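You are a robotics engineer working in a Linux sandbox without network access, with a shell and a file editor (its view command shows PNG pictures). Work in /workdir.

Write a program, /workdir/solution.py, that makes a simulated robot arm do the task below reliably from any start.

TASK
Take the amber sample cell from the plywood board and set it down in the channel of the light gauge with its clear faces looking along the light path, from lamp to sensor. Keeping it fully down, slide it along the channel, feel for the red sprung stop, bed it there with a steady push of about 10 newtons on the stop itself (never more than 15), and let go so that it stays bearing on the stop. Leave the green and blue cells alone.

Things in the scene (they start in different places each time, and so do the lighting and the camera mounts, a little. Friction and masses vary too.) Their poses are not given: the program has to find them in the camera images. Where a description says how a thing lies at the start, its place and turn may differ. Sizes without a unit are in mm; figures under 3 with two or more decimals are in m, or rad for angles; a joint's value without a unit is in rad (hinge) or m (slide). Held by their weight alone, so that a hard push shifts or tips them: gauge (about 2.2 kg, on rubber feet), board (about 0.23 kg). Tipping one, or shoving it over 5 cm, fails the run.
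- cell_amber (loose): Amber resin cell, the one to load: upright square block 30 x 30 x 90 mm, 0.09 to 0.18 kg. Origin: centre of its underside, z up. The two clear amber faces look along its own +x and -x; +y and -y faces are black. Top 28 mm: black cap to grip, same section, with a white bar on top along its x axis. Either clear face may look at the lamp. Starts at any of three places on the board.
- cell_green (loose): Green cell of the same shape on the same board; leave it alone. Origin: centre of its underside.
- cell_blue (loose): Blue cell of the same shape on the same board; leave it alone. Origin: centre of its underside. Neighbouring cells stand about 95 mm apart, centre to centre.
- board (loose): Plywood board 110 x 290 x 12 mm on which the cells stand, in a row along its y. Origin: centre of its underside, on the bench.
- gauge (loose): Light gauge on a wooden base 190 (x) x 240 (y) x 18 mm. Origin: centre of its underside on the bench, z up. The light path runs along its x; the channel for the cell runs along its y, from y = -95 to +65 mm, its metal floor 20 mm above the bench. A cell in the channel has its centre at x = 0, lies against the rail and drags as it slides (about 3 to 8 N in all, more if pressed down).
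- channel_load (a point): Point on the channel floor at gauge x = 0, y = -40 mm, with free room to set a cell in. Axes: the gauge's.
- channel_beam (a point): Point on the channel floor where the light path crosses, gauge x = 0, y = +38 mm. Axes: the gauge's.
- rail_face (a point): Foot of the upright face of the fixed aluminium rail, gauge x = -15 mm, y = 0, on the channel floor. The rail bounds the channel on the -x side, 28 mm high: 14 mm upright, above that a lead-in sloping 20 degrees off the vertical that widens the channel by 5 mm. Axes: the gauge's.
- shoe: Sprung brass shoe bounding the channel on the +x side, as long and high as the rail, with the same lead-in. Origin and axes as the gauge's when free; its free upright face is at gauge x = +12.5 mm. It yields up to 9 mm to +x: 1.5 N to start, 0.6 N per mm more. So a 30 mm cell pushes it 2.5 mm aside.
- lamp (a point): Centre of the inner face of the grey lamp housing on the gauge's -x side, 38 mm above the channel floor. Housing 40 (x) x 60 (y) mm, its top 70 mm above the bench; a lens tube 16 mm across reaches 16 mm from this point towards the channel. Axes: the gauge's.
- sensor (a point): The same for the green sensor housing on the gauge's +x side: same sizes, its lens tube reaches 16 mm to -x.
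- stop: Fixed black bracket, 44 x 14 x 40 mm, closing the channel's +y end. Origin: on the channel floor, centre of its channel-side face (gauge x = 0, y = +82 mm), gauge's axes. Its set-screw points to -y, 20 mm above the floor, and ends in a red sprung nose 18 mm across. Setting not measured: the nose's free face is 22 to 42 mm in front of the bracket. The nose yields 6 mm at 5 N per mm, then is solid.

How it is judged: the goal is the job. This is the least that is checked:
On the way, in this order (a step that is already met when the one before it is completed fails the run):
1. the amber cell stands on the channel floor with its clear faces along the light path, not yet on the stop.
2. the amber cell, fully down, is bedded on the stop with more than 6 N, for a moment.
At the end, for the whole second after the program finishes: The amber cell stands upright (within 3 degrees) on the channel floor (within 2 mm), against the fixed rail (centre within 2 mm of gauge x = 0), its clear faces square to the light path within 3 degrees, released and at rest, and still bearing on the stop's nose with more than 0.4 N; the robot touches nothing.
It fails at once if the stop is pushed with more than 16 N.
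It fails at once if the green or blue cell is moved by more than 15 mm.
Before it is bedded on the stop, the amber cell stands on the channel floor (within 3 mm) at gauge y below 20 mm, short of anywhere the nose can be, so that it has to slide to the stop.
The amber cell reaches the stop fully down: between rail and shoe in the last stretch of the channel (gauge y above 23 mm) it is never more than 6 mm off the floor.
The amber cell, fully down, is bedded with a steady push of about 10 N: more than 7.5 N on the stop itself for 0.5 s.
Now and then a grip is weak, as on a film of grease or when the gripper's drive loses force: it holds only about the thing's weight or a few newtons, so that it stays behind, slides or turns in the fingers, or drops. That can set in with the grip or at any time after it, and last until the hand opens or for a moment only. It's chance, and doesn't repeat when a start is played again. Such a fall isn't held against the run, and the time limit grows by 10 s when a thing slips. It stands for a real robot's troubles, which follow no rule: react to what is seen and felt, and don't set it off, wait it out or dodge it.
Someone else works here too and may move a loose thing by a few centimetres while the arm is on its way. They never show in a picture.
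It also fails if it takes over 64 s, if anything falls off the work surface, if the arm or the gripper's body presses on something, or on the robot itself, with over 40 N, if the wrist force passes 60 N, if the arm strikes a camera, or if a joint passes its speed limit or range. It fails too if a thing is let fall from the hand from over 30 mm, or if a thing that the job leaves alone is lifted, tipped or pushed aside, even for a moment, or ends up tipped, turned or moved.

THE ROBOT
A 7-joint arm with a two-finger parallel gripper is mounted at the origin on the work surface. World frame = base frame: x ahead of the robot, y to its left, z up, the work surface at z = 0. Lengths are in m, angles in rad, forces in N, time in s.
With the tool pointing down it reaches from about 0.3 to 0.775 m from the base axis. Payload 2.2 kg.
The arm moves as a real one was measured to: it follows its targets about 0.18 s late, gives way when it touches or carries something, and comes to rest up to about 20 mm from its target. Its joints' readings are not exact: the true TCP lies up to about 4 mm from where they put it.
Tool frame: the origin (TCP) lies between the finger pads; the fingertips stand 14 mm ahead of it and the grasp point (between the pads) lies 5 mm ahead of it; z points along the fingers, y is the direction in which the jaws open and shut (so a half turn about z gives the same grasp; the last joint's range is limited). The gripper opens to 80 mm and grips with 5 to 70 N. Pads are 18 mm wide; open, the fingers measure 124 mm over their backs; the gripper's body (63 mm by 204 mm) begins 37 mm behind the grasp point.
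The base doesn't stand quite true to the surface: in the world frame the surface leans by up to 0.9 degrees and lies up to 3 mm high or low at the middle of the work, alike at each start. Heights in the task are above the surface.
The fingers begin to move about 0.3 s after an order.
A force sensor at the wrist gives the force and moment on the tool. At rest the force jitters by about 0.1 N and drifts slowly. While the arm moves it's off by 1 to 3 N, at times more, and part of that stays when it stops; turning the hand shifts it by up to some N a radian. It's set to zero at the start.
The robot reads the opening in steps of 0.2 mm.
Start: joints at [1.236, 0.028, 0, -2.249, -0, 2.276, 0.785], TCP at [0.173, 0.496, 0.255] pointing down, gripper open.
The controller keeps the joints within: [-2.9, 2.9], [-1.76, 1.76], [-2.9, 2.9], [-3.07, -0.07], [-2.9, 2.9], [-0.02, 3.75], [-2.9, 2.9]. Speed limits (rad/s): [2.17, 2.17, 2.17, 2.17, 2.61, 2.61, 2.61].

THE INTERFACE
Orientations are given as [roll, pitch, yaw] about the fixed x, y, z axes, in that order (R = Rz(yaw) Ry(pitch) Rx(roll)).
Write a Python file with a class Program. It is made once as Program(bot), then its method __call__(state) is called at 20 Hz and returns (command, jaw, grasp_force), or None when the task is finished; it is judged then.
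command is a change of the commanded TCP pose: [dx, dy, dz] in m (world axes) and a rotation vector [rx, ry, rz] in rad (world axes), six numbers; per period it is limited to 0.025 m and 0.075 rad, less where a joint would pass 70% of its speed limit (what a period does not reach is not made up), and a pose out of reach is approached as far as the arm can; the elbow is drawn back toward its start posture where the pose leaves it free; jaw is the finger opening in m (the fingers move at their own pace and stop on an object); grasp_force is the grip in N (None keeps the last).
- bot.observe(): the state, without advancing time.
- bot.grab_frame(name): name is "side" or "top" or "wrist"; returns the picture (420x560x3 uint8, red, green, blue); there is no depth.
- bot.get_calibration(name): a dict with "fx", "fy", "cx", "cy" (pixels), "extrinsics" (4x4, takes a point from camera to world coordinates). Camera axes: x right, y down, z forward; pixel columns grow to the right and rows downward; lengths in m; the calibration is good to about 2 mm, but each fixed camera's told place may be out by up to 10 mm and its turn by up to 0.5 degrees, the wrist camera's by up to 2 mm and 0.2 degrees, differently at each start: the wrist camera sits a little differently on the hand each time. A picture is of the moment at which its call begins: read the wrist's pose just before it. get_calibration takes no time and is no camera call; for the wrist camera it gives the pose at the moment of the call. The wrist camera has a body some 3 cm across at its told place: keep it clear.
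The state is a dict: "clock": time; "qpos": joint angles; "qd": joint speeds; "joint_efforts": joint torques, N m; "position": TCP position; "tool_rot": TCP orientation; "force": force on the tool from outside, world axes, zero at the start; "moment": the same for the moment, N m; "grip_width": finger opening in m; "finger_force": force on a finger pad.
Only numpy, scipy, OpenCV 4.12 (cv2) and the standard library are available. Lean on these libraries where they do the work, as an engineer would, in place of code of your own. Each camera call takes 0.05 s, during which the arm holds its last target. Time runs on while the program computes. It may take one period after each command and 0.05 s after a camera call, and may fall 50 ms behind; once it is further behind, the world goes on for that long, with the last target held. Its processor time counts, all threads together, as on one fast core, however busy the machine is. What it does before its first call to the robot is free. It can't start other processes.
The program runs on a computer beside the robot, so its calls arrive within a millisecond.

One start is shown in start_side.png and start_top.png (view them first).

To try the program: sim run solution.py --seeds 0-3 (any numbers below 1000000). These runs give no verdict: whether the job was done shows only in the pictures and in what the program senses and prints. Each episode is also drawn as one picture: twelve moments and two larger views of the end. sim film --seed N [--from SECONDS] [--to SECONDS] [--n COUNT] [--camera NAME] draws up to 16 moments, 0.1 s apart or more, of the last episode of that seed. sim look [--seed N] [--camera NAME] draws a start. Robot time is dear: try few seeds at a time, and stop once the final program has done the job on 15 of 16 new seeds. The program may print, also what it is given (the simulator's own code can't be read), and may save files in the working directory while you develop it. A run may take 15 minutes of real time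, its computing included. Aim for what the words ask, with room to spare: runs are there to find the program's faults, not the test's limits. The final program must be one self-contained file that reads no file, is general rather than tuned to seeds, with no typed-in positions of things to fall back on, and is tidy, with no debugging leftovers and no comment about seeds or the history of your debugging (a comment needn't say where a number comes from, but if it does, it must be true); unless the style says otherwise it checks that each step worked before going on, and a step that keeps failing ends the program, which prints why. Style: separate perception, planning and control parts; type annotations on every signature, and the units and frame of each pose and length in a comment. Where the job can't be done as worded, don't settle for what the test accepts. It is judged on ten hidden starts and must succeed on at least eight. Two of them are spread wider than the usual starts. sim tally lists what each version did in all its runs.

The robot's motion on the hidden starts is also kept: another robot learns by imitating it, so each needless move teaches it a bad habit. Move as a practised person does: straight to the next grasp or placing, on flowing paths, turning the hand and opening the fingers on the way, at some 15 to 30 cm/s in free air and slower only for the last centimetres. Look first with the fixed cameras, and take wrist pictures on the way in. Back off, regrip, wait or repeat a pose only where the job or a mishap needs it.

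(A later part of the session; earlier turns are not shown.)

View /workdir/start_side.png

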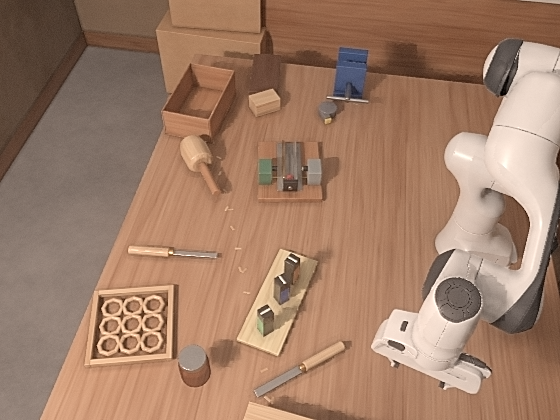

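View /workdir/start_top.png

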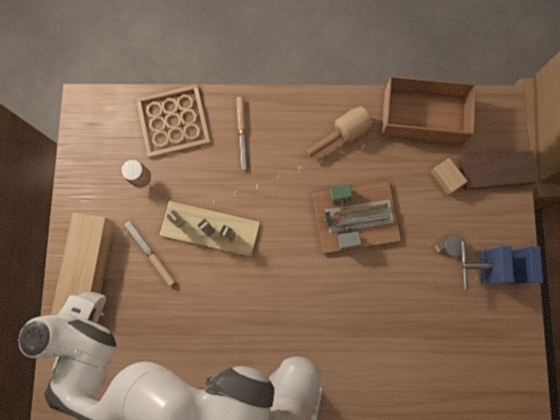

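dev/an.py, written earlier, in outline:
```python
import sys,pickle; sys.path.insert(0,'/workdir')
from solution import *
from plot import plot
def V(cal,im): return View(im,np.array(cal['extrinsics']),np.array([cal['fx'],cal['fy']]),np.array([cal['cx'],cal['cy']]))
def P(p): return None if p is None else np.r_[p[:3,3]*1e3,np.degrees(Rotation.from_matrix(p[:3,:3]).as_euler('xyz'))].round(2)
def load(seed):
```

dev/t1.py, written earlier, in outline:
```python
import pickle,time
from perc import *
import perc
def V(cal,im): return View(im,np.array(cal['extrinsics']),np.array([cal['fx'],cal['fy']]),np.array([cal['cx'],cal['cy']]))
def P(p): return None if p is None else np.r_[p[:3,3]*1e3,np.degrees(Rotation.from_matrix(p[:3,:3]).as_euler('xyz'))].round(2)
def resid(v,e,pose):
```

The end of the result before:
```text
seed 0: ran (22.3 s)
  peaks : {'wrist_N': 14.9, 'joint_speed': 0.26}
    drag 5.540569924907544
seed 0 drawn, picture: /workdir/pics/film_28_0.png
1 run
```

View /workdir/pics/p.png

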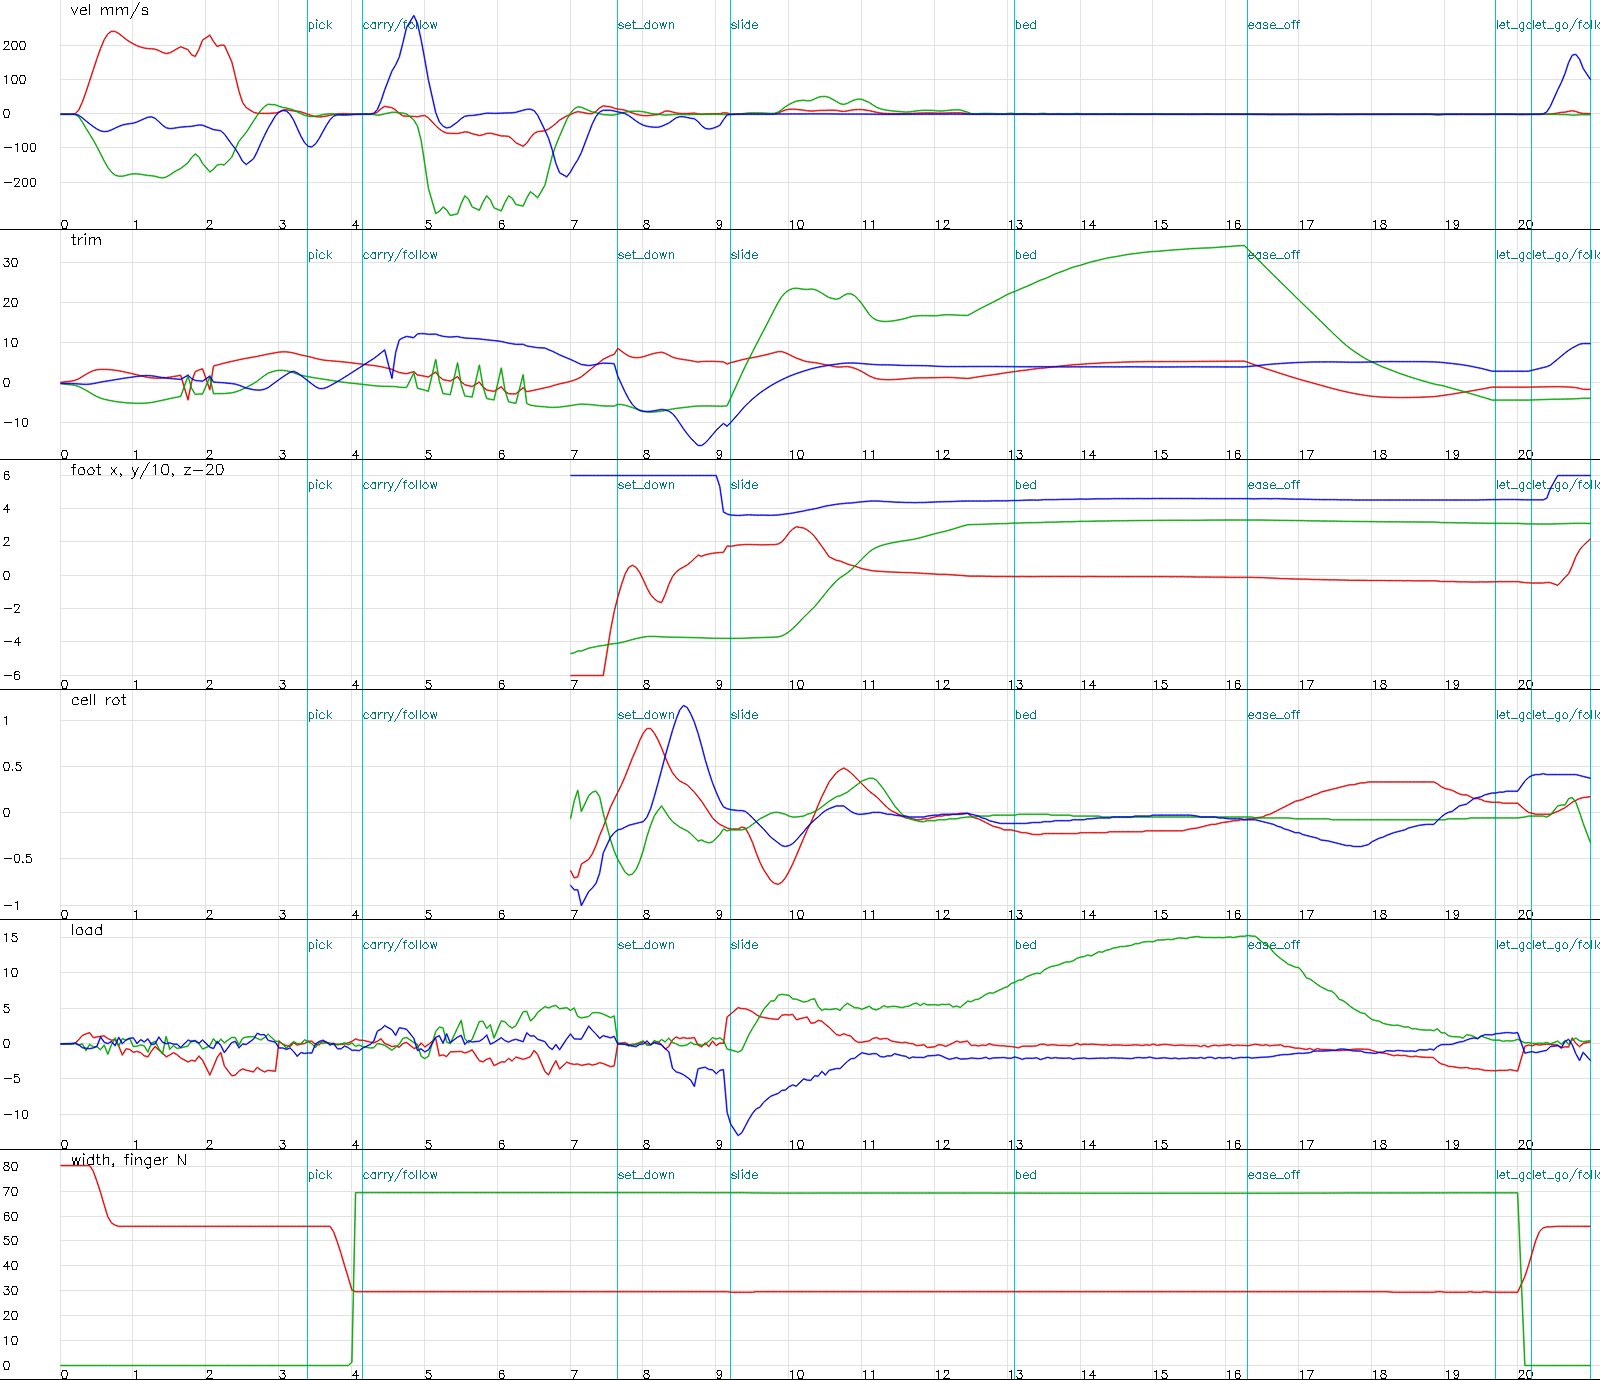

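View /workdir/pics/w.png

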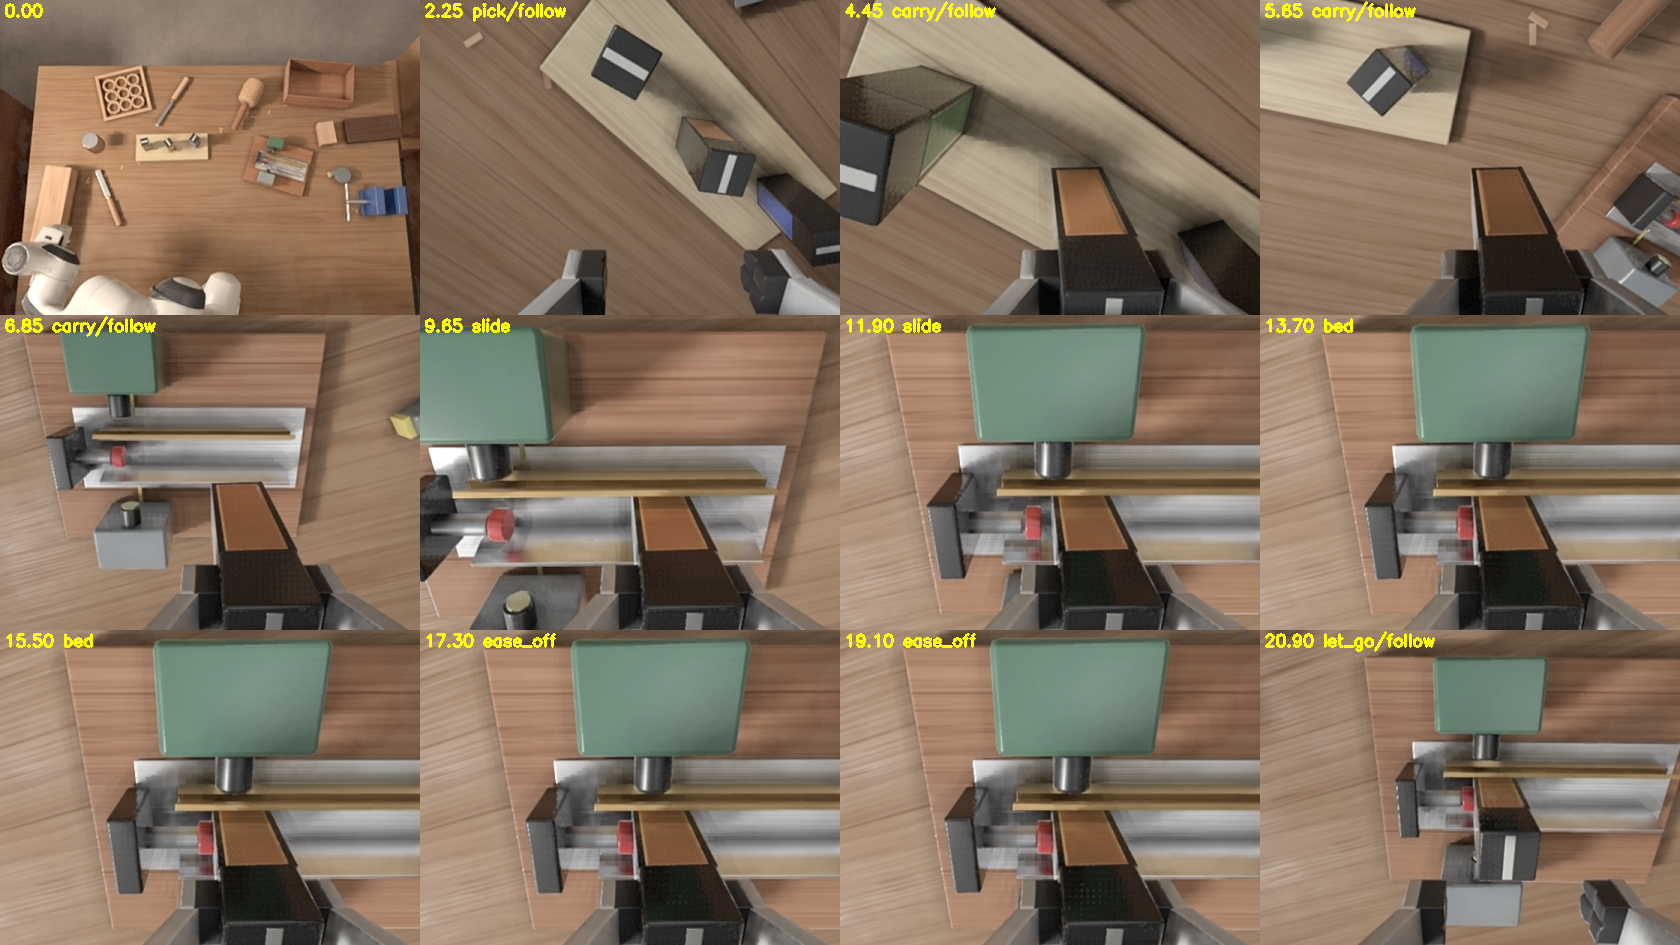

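```bash
cd /workdir; cat > dev/nose.py <<'E'
from an import *
def nose(v,g):
    ys=np.arange(.035,.075,.0001); out=[]
    for a in np.radians(np.linspace(35,85,11)):
        p=np.c_[0*ys+.009*np.cos(a),ys,0*ys+.04+.009*np.sin(a)]; c=v.colours(v.project(transform(g,p))[None])[0]
        f=(c[:,0]-c[:,1])/(c.mean(1)+5); f=gaussian_filter1d(f,2); k=np.flatnonzero(f>.5)
        if len(k)<5: continue
        d=gaussian_filter1d(c[:,0]-c[:,1],4,order=1); lo=max(k[-1]-12,0); w=np.clip(-d[lo:k[-1]+14],0,None)**2
        out.append((w*ys[lo:k[-1]+14]).sum()/w.sum())
    return np.mean(out)*1e3 if out else np.nan
def series(seed):
    L,pics=load(seed); R=[]
    for st,cal,im,n,ph in pics:
        if n!='wrist' or not any(k in ph for k in('slide','bed','ease','let_go')): continue
        l=min(L,key=lambda l:abs(l['st']['clock']-st['clock'])); v=V(cal,im); tool=tool_pose(st)
        if 'let_go' not in ph: cell=tool@l['grip']
        b=[*finger_blocks(tool,st['grip_width']),cell_block(cell,.003)]
        g,s=fit_gauge(v,l['gauge'],GAUGE_EDGES,b,(.01,.01,.004,.001,.001,.02),(10,4,2,2))
        R.append((st['clock'],ph,nose(v,g),(-(st['force']-l['zero'])@l['gauge'][:3,:3])[1],local(g,cell[:3,3])*1e3,s))
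    return R
if __name__=='__main__':
    if sys.argv[1]=='-v':
        for r in series(sys.argv[2]): print('%.2f %-16s nose %.2f load %.1f'%r[:4],r[4],'%.2f'%r[5])
    else:
      for seed in sys.argv[1:]:
        R=series(seed); free=np.nanmedian([r[2] for r in R if 'slide' in r[1] and 8<r[4][1]<25] or [np.nan])
        print(seed,'free %.2f'%free,*(k+' '+' '.join('%.1f'%((r[2]-free)*5) for r in R if k in r[1] and r[4][1]>8) for k in('slide','bed','ease','let_go')),sep=' | ')
E
python3 dev/nose.py -v 0
cat > dev/t5.py <<'E'
from an import *
from t1 import resid
L,pics=load(sys.argv[1]); last=None
for l in L:
    k=np.r_[P(l['cell']),P(l['gauge'])]
    if last is None or (k!=last).any(): print('%.2f'%l['st']['clock'],l['phase'][:5],P(l['cell']),P(l['grip']@GRASP),P(l['gauge']))
    last=k
for st,cal,im,n,ph in [p for p in pics if 'carry' in p[4]][:1]:
    l=min(L,key=lambda l:abs(l['st']['clock']-st['clock'])); v=V(cal,im); resid(v,WINDOW_EDGES.visible(v,l['cell'],[cell_block(l['cell'])],.001),l['cell'])
    cv2.imwrite('pics/z.png',cv2.resize(im[210:420,250:470,::-1],None,fx=5,fy=5,interpolation=cv2.INTER_CUBIC))
E
python3 dev/t5.py 0
```

View /workdir/pics/z.png

```text
9.20 slide            nose 51.50 load -0.8 [  1.79 -38.88  23.51] 0.98
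9.65 slide            nose 51.44 load 4.9 [  1.81 -38.65  23.43] 0.93
10.10 slide            nose 51.44 load 6.3 [  2.93 -31.34  23.46] 0.96
10.55 slide            nose 51.28 load 4.9 [ 1.62 -9.43 23.51] 0.87
11.00 slide            nose 51.59 load 4.9 [ 0.98  9.11 22.33] 0.98
11.45 slide            nose 51.49 load 5.3 [ 0.99 18.88 22.11] 0.86
11.90 slide            nose 51.45 load 5.5 [ 1.04 22.69 22.09] 0.97
12.35 slide            nose 51.56 load 5.2 [ 1.07 28.02 22.11] 0.94
12.80 slide            nose 52.18 load 7.2 [ 1.08 29.7  22.2 ] 0.88
13.25 bed              nose 52.90 load 9.5 [ 1.04 30.24 22.25] 0.82
13.70 bed              nose 53.30 load 11.2 [ 1.06 30.67 22.25] 0.89
14.15 bed              nose 53.47 load 12.5 [ 1.11 31.03 22.31] 0.92
14.60 bed              nose 53.72 load 13.8 [ 1.14 31.35 22.36] 0.95
15.05 bed              nose 53.80 load 14.7 [ 1.11 31.5  22.32] 0.95
15.50 bed              nose 53.83 load 15.1 [ 1.09 31.55 22.27] 0.95
15.95 bed              nose 53.85 load 15.0 [ 1.09 31.63 22.29] 0.97
16.40 ease_off         nose 53.92 load 15.2 [ 1.11 31.71 22.32] 0.97
16.85 ease_off         nose 53.81 load 11.3 [ 1.04 31.56 22.27] 0.95
17.30 ease_off         nose 53.69 load 8.1 [ 0.97 31.4  22.22] 0.92
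17.75 ease_off         nose 53.59 load 5.0 [ 0.99 31.31 22.24] 0.92
18.20 ease_off         nose 53.61 load 2.8 [ 0.95 31.16 22.17] 0.95
18.65 ease_off         nose 53.63 load 2.0 [ 0.93 31.12 22.22] 0.94
19.10 ease_off         nose 53.51 load 1.0 [ 0.89 30.74 22.26] 0.95
19.55 ease_off         nose 53.04 load 0.9 [ 0.82 30.33 22.19] 0.92
20.00 let_go           nose 53.01 load 0.7 [ 0.82 30.37 22.24] 0.94
20.45 let_go/follow    nose 52.07 load 0.0 [ 0.65 30.42 22.05] 0.95
20.90 let_go/follow    nose 51.91 load 0.3 [ 1.18 31.69 23.91] 0.92
0.00 pick/ [587. 181.  12.   0.   0.  40.] [  0.   0.  79. 180.   0.   0.] [ 517.5  -254.57   -0.      0.     -0.    -16.17]
2.25 pick/ [586.29 169.21  12.85  -0.09  -0.05  32.99] [  0.   0.  79. 180.   0.   0.] [ 517.5  -254.57   -0.      0.     -0.    -16.17]
2.55 pick/ [585.9  171.05  12.96  -0.12  -0.04  32.9 ] [  0.   0.  79. 180.   0.   0.] [ 517.5  -254.57   -0.      0.     -0.    -16.17]
2.85 pick/ [586.17 172.11  14.15  -0.18  -0.02  32.86] [  0.   0.  79. 180.   0.   0.] [ 517.5  -254.57   -0.      0.     -0.    -16.17]
4.15 carry [586.23 172.21  14.84  -0.19   1.66  32.82] [ 1.43  0.13 -4.57  0.   -1.6  -0.  ] [ 517.5  -254.57   -0.      0.     -0.    -16.17]
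4.45 carry [589.57 172.79  22.22  -0.47  -0.03  32.93] [ 0.94 -0.06 -7.83  0.   -0.19 -0.  ] [ 517.5  -254.57   -0.      0.     -0.    -16.17]
4.75 carry [593.2  174.3   67.87  -0.46  -0.46  32.77] [ 0.9  -0.   -7.84  0.   -0.17 -0.  ] [ 517.5  -254.57   -0.      0.     -0.    -16.17]
5.05 carry [591.67 156.62 140.07   0.13  -0.67  27.61] [ 1.09 -0.02 -8.09  0.01 -0.22 -0.  ] [ 517.5  -254.57   -0.      0.     -0.    -16.17]
5.35 carry [578.01  71.44 138.2    0.14   0.95  19.54] [ 1.18 -0.   -8.22  0.01 -0.29 -0.  ] [ 517.5  -254.57   -0.      0.     -0.    -16.17]
5.65 carry [561.55 -11.05 133.12  -0.15   1.03  11.54] [ 1.11 -0.03 -8.12  0.01 -0.19 -0.  ] [ 517.5  -254.57   -0.      0.     -0.    -16.17]
5.95 carry [544.28 -91.44 133.01  -0.38   0.52   3.18] [ 0.94 -0.03 -7.95  0.01 -0.02 -0.  ] [ 517.5  -254.57   -0.      0.     -0.    -16.17]
6.25 carry [ 524.51 -172.15  134.06   -0.79    0.48   -4.78] [ 1.02 -0.01 -8.03  0.01 -0.1  -0.  ] [ 517.5  -254.57   -0.      0.     -0.    -16.17]
6.55 carry [ 501.89 -248.35  137.3    -0.56   -0.36  -12.11] [ 1.05 -0.1  -8.01  0.01  0.01 -0.  ] [ 508.51 -260.71   -0.4    -0.12   -0.37  -18.45]
6.85 carry [ 489.87 -298.07  113.43   -0.28   -0.41  -18.19] [ 1.06 -0.09 -8.02  0.01 -0.07 -0.  ] [ 509.34 -259.84   -1.7     0.01    0.03  -18.28]
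7.15 carry [ 488.81 -299.46   64.22   -0.65    0.22  -19.06] [ 1.04 -0.15 -8.03  0.02  0.08 -0.  ] [ 510.11 -258.82   -1.44   -0.1     0.21  -18.06]
7.45 carry [ 491.3  -296.52   53.57   -0.22    0.24  -18.59] [ 1.05 -0.14 -8.1   0.02  0.1  -0.  ] [ 510.   -258.5    -1.63   -0.07    0.24  -18.16]
     [ 15.  -12.1   0. ] 29 inward mm 0.11 px 0.30 sd 0.57 w 1.00
     [15. -0.  3.] 12 inward mm -0.50 px -0.48 sd 0.37 w 1.00
     [15.   0.  62.5] 12 inward mm -0.19 px -0.41 sd 0.64 w 1.00
     [15.  12.1  0. ] 29 inward mm 0.10 px 0.28 sd 0.87 w 1.00
```

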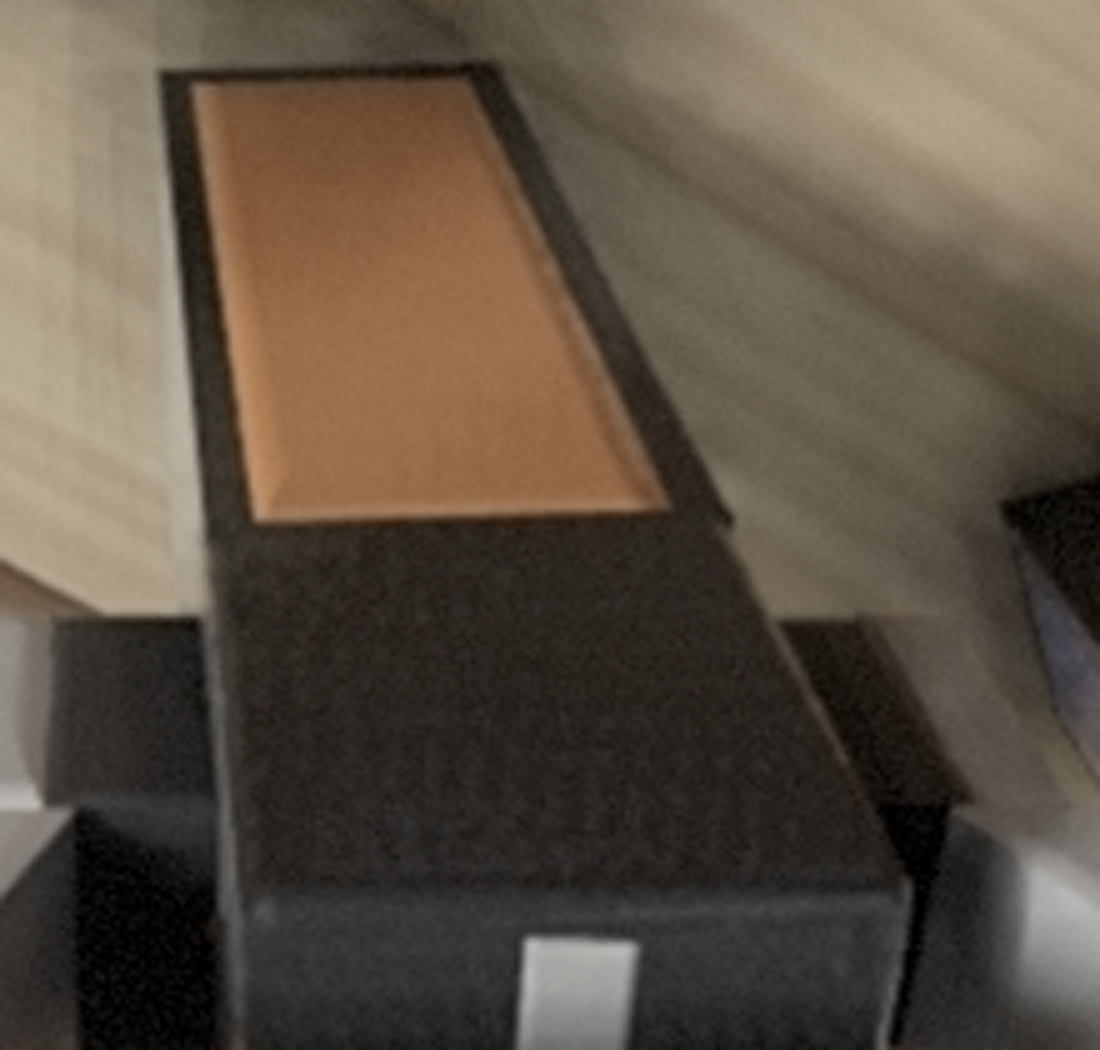

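```bash
cd /workdir; cat > dev/t6.py <<'E'
from an import *
from scipy.optimize import least_squares
from scipy.signal import lsim
L,pics=load(0)
for l in L:
    t=l['st']['clock']
    if 12<t<20.6 and round(t*20)%3==0:
        r=np.linalg.inv(l['gauge'])@tool_pose(l['st'])@l['grip']; print('%.2f'%t,P(r),-(l['st']['force']-l['zero'])@l['gauge'][:3,:3],l['st']['moment']@l['gauge'][:3,:3],'%.1f'%(l['st']['grip_width']*1e3))
L=[l for l in L if l['st']['clock']<8.2]; t=np.array([l['st']['clock'] for l in L]); x=np.array([l['st']['position'] for l in L]); c=np.array([l['target'][:3,3] for l in L])
yaw=np.array([heading(tool_pose(l['st'])) for l in L]); cy=np.array([heading(l['target']) for l in L])
tt=np.arange(0,8.3,.002)
def sim(p,u,x0):
    d,w,z,f,b=p; U=np.interp(tt-d,tt,np.r_[x0,u][np.searchsorted(t,tt,'right')]); x=x0;v=0;o=[]
    for a in U:
        v+=.002*(w*w*(a+b-x-f*np.tanh(v/.003))-2*z*w*v); x+=.002*v;o.append(x)
    return np.interp(t,tt,o)
for n,u,y in [*[(k,c[:,k],x[:,k]) for k in range(3)],('yaw',cy,yaw)]:
    s=least_squares(lambda p:sim(p,u,y[0])-y,[.08,12,.6,.003,0],x_scale=[.01,1,.1,.001,.001],diff_step=1e-3); print(n,s.x*[1,1,1,1e3,1e3],'lag %.3f'%(s.x[0]+2*s.x[2]/s.x[1]),s.fun.std()*1e3)
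E
python3 dev/t6.py
```

```text
12.15 [ 0.07 26.6  24.43 -0.02 -0.07 -0.01] [-0.35  5.57 -1.98] [-1.6  -0.22 -0.18] 29.7
12.30 [ 0.02 28.51 24.45 -0.01 -0.06 -0.01] [ 0.4   5.36 -1.93] [-1.59 -0.2  -0.18] 29.7
12.45 [-0.03 30.45 24.47 -0.   -0.04 -0.  ] [ 0.4   6.05 -2.1 ] [-1.78 -0.23 -0.18] 29.7
12.60 [-0.04 30.62 24.47 -0.06 -0.03 -0.03] [-0.28  6.34 -2.08] [-1.82 -0.28 -0.18] 29.7
12.75 [-0.05 30.88 24.47 -0.12 -0.03 -0.08] [ 0.01  7.22 -2.11] [-1.99 -0.27 -0.19] 29.7
12.90 [-0.06 31.11 24.48 -0.16 -0.02 -0.11] [-0.26  7.68 -1.95] [-2.13 -0.29 -0.19] 29.7
13.05 [-0.06 31.33 24.49 -0.18 -0.02 -0.11] [-0.37  8.56 -2.02] [-2.31 -0.28 -0.19] 29.7
13.20 [-0.06 31.51 24.51 -0.21 -0.01 -0.11] [-0.33  9.08 -2.18] [-2.45 -0.28 -0.19] 29.7
13.35 [-0.07 31.68 24.53 -0.23 -0.01 -0.1 ] [-0.31  9.88 -2.03] [-2.63 -0.29 -0.19] 29.7
13.50 [-0.06 31.91 24.55 -0.22 -0.01 -0.09] [-0.04 10.45 -2.05] [-2.8  -0.25 -0.2 ] 29.7
13.65 [-0.06 32.01 24.55 -0.22 -0.02 -0.08] [-0.14 11.06 -1.94] [-2.96 -0.28 -0.19] 29.7
13.80 [-0.06 32.23 24.57 -0.22 -0.02 -0.08] [-0.2  11.61 -2.02] [-3.08 -0.28 -0.2 ] 29.7
13.95 [-0.06 32.38 24.58 -0.22 -0.03 -0.07] [ 0.08 12.11 -2.04] [-3.23 -0.26 -0.2 ] 29.7
14.10 [-0.06 32.5  24.58 -0.21 -0.03 -0.06] [-0.08 12.59 -2.08] [-3.36 -0.28 -0.21] 29.7
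14.25 [-0.07 32.67 24.6  -0.21 -0.03 -0.05] [-0.11 13.05 -2.02] [-3.5  -0.28 -0.2 ] 29.7
14.40 [-0.07 32.72 24.6  -0.2  -0.04 -0.05] [-0.22 13.35 -1.98] [-3.53 -0.29 -0.21] 29.7
14.55 [-0.07 32.84 24.61 -0.2  -0.04 -0.04] [-0.15 13.79 -2.  ] [-3.66 -0.3  -0.22] 29.7
14.70 [-0.07 32.89 24.61 -0.2  -0.04 -0.04] [-0.18 13.96 -2.08] [-3.69 -0.28 -0.22] 29.7
14.85 [-0.07 32.97 24.61 -0.2  -0.04 -0.03] [-0.23 14.4  -1.98] [-3.81 -0.29 -0.23] 29.7
15.00 [-0.07 33.03 24.62 -0.19 -0.04 -0.02] [-0.03 14.47 -1.99] [-3.82 -0.27 -0.21] 29.7
15.15 [-0.07 33.11 24.62 -0.19 -0.04 -0.02] [-0.06 14.74 -1.96] [-3.89 -0.3  -0.22] 29.7
15.30 [-0.07 33.13 24.62 -0.19 -0.04 -0.02] [-0.23 14.88 -1.99] [-3.92 -0.29 -0.22] 29.7
15.45 [-0.08 33.14 24.62 -0.18 -0.04 -0.02] [-0.22 14.9  -2.06] [-3.95 -0.29 -0.22] 29.7
15.60 [-0.09 33.15 24.61 -0.16 -0.04 -0.03] [-0.23 15.2  -2.02] [-3.98 -0.3  -0.21] 29.7
15.75 [-0.09 33.22 24.61 -0.13 -0.04 -0.04] [-0.43 15.07 -1.89] [-3.98 -0.31 -0.22] 29.7
15.90 [-0.1  33.25 24.61 -0.11 -0.04 -0.05] [-0.27 15.08 -1.93] [-4.01 -0.3  -0.21] 29.7
16.05 [-0.11 33.27 24.61 -0.09 -0.04 -0.06] [-0.11 15.16 -1.92] [-4.04 -0.3  -0.22] 29.7
16.20 [-0.11 33.28 24.61 -0.07 -0.04 -0.06] [-0.2  15.24 -1.91] [-4.06 -0.3  -0.22] 29.7
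16.35 [-0.11 33.3  24.6  -0.06 -0.04 -0.07] [-0.15 15.27 -2.  ] [-4.09 -0.3  -0.21] 29.7
16.50 [-0.13 33.24 24.61 -0.04 -0.05 -0.09] [-0.21 14.36 -1.88] [-3.87 -0.3  -0.2 ] 29.7
16.65 [-0.16 33.13 24.61  0.01 -0.05 -0.12] [-0.2  12.93 -1.75] [-3.52 -0.33 -0.19] 29.7
16.80 [-0.19 33.04 24.6   0.07 -0.05 -0.17] [-0.38 11.69 -1.51] [-3.21 -0.37 -0.18] 29.7
16.95 [-0.21 32.96 24.58  0.13 -0.06 -0.21] [-0.59 10.87 -1.36] [-2.95 -0.39 -0.19] 29.7
17.10 [-0.22 32.84 24.57  0.17 -0.06 -0.24] [-0.78  9.36 -1.28] [-2.58 -0.43 -0.19] 29.7
17.25 [-0.24 32.74 24.56  0.21 -0.06 -0.27] [-0.67  8.43 -1.  ] [-2.3  -0.47 -0.2 ] 29.7
17.40 [-0.26 32.66 24.55  0.25 -0.06 -0.3 ] [-0.81  7.56 -0.97] [-2.05 -0.48 -0.2 ] 29.7
17.55 [-0.27 32.53 24.54  0.28 -0.07 -0.33] [-0.96  6.32 -0.74] [-1.72 -0.49 -0.19] 29.7
17.70 [-0.29 32.44 24.54  0.31 -0.07 -0.35] [-0.81  5.35 -0.91] [-1.46 -0.48 -0.17] 29.7
17.85 [-0.29 32.37 24.53  0.33 -0.07 -0.36] [-0.73  4.41 -1.01] [-1.24 -0.48 -0.18] 29.7
18.00 [-0.3  32.29 24.53  0.34 -0.07 -0.31] [-0.93  3.46 -1.29] [-1.02 -0.52 -0.22] 29.7
18.15 [-0.3  32.24 24.53  0.34 -0.07 -0.26] [-1.28  2.94 -1.17] [-0.87 -0.57 -0.26] 29.7
18.30 [-0.31 32.18 24.53  0.34 -0.07 -0.21] [-1.66  2.61 -1.02] [-0.77 -0.63 -0.27] 29.5
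18.45 [-0.32 32.13 24.53  0.34 -0.07 -0.18] [-1.62  2.39 -1.01] [-0.68 -0.68 -0.27] 29.5
18.60 [-0.32 32.11 24.53  0.34 -0.07 -0.14] [-1.73  2.15 -1.06] [-0.65 -0.69 -0.29] 29.5
18.75 [-0.32 32.08 24.53  0.34 -0.07 -0.12] [-1.9   1.96 -0.86] [-0.58 -0.71 -0.28] 29.5
18.90 [-0.33 31.94 24.53  0.32 -0.07 -0.08] [-2.48  2.15 -0.37] [-0.65 -0.82 -0.25] 29.7
19.05 [-0.36 31.68 24.53  0.26 -0.06  0.01] [-3.17  1.18 -0.09] [-0.34 -0.97 -0.3 ] 29.5
19.20 [-0.38 31.56 24.53  0.21 -0.06  0.08] [-3.38  0.99  0.28] [-0.3  -1.04 -0.29] 29.5
19.35 [-0.39 31.47 24.53  0.18 -0.05  0.13] [-3.47  1.23  0.74] [-0.34 -1.1  -0.29] 29.7
19.50 [-0.38 31.4  24.54  0.15 -0.05  0.18] [-3.62  1.14  1.09] [-0.37 -1.13 -0.28] 29.5
19.65 [-0.38 31.29 24.55  0.12 -0.05  0.22] [-3.79  0.56  1.28] [-0.23 -1.16 -0.29] 29.5
19.80 [-0.37 31.28 24.56  0.11 -0.05  0.23] [-3.74  0.37  1.55] [-0.21 -1.16 -0.28] 29.5
19.95 [-0.37 31.27 24.56  0.11 -0.05  0.24] [-3.75  0.46  1.52] [-0.18 -1.16 -0.29] 29.5
20.10 [-0.43 31.   24.54  0.04 -0.04  0.35] [-0.32  0.15 -1.3 ] [-0.14 -0.25 -0.08] 35.9
20.25 [-0.45 30.9  24.54 -0.01 -0.03  0.42] [-0.07  0.08 -1.23] [-0.15 -0.22 -0.08] 50.4
20.40 [-0.42 30.89 24.63 -0.01 -0.04  0.42] [-0.04  0.2  -0.91] [-0.16 -0.22 -0.06] 55.8
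20.55 [-0.59 31.   29.91  0.02  0.08  0.42] [-0.16  0.4  -0.25] [-0.16 -0.22 -0.08] 56.1
0 [ 0.11 27.23  1.11  3.95 -3.11] lag 0.189 5.23353255499712
1 [ 0.09  8.97  0.54 -0.67  1.72] lag 0.210 3.5487504456423076
2 [ 0.14 12.46  0.54  5.84 -7.02] lag 0.222 2.4628196004191754
yaw [-0.01  6.75  0.56 16.09 -0.99] lag 0.159 13.065714820395922
```

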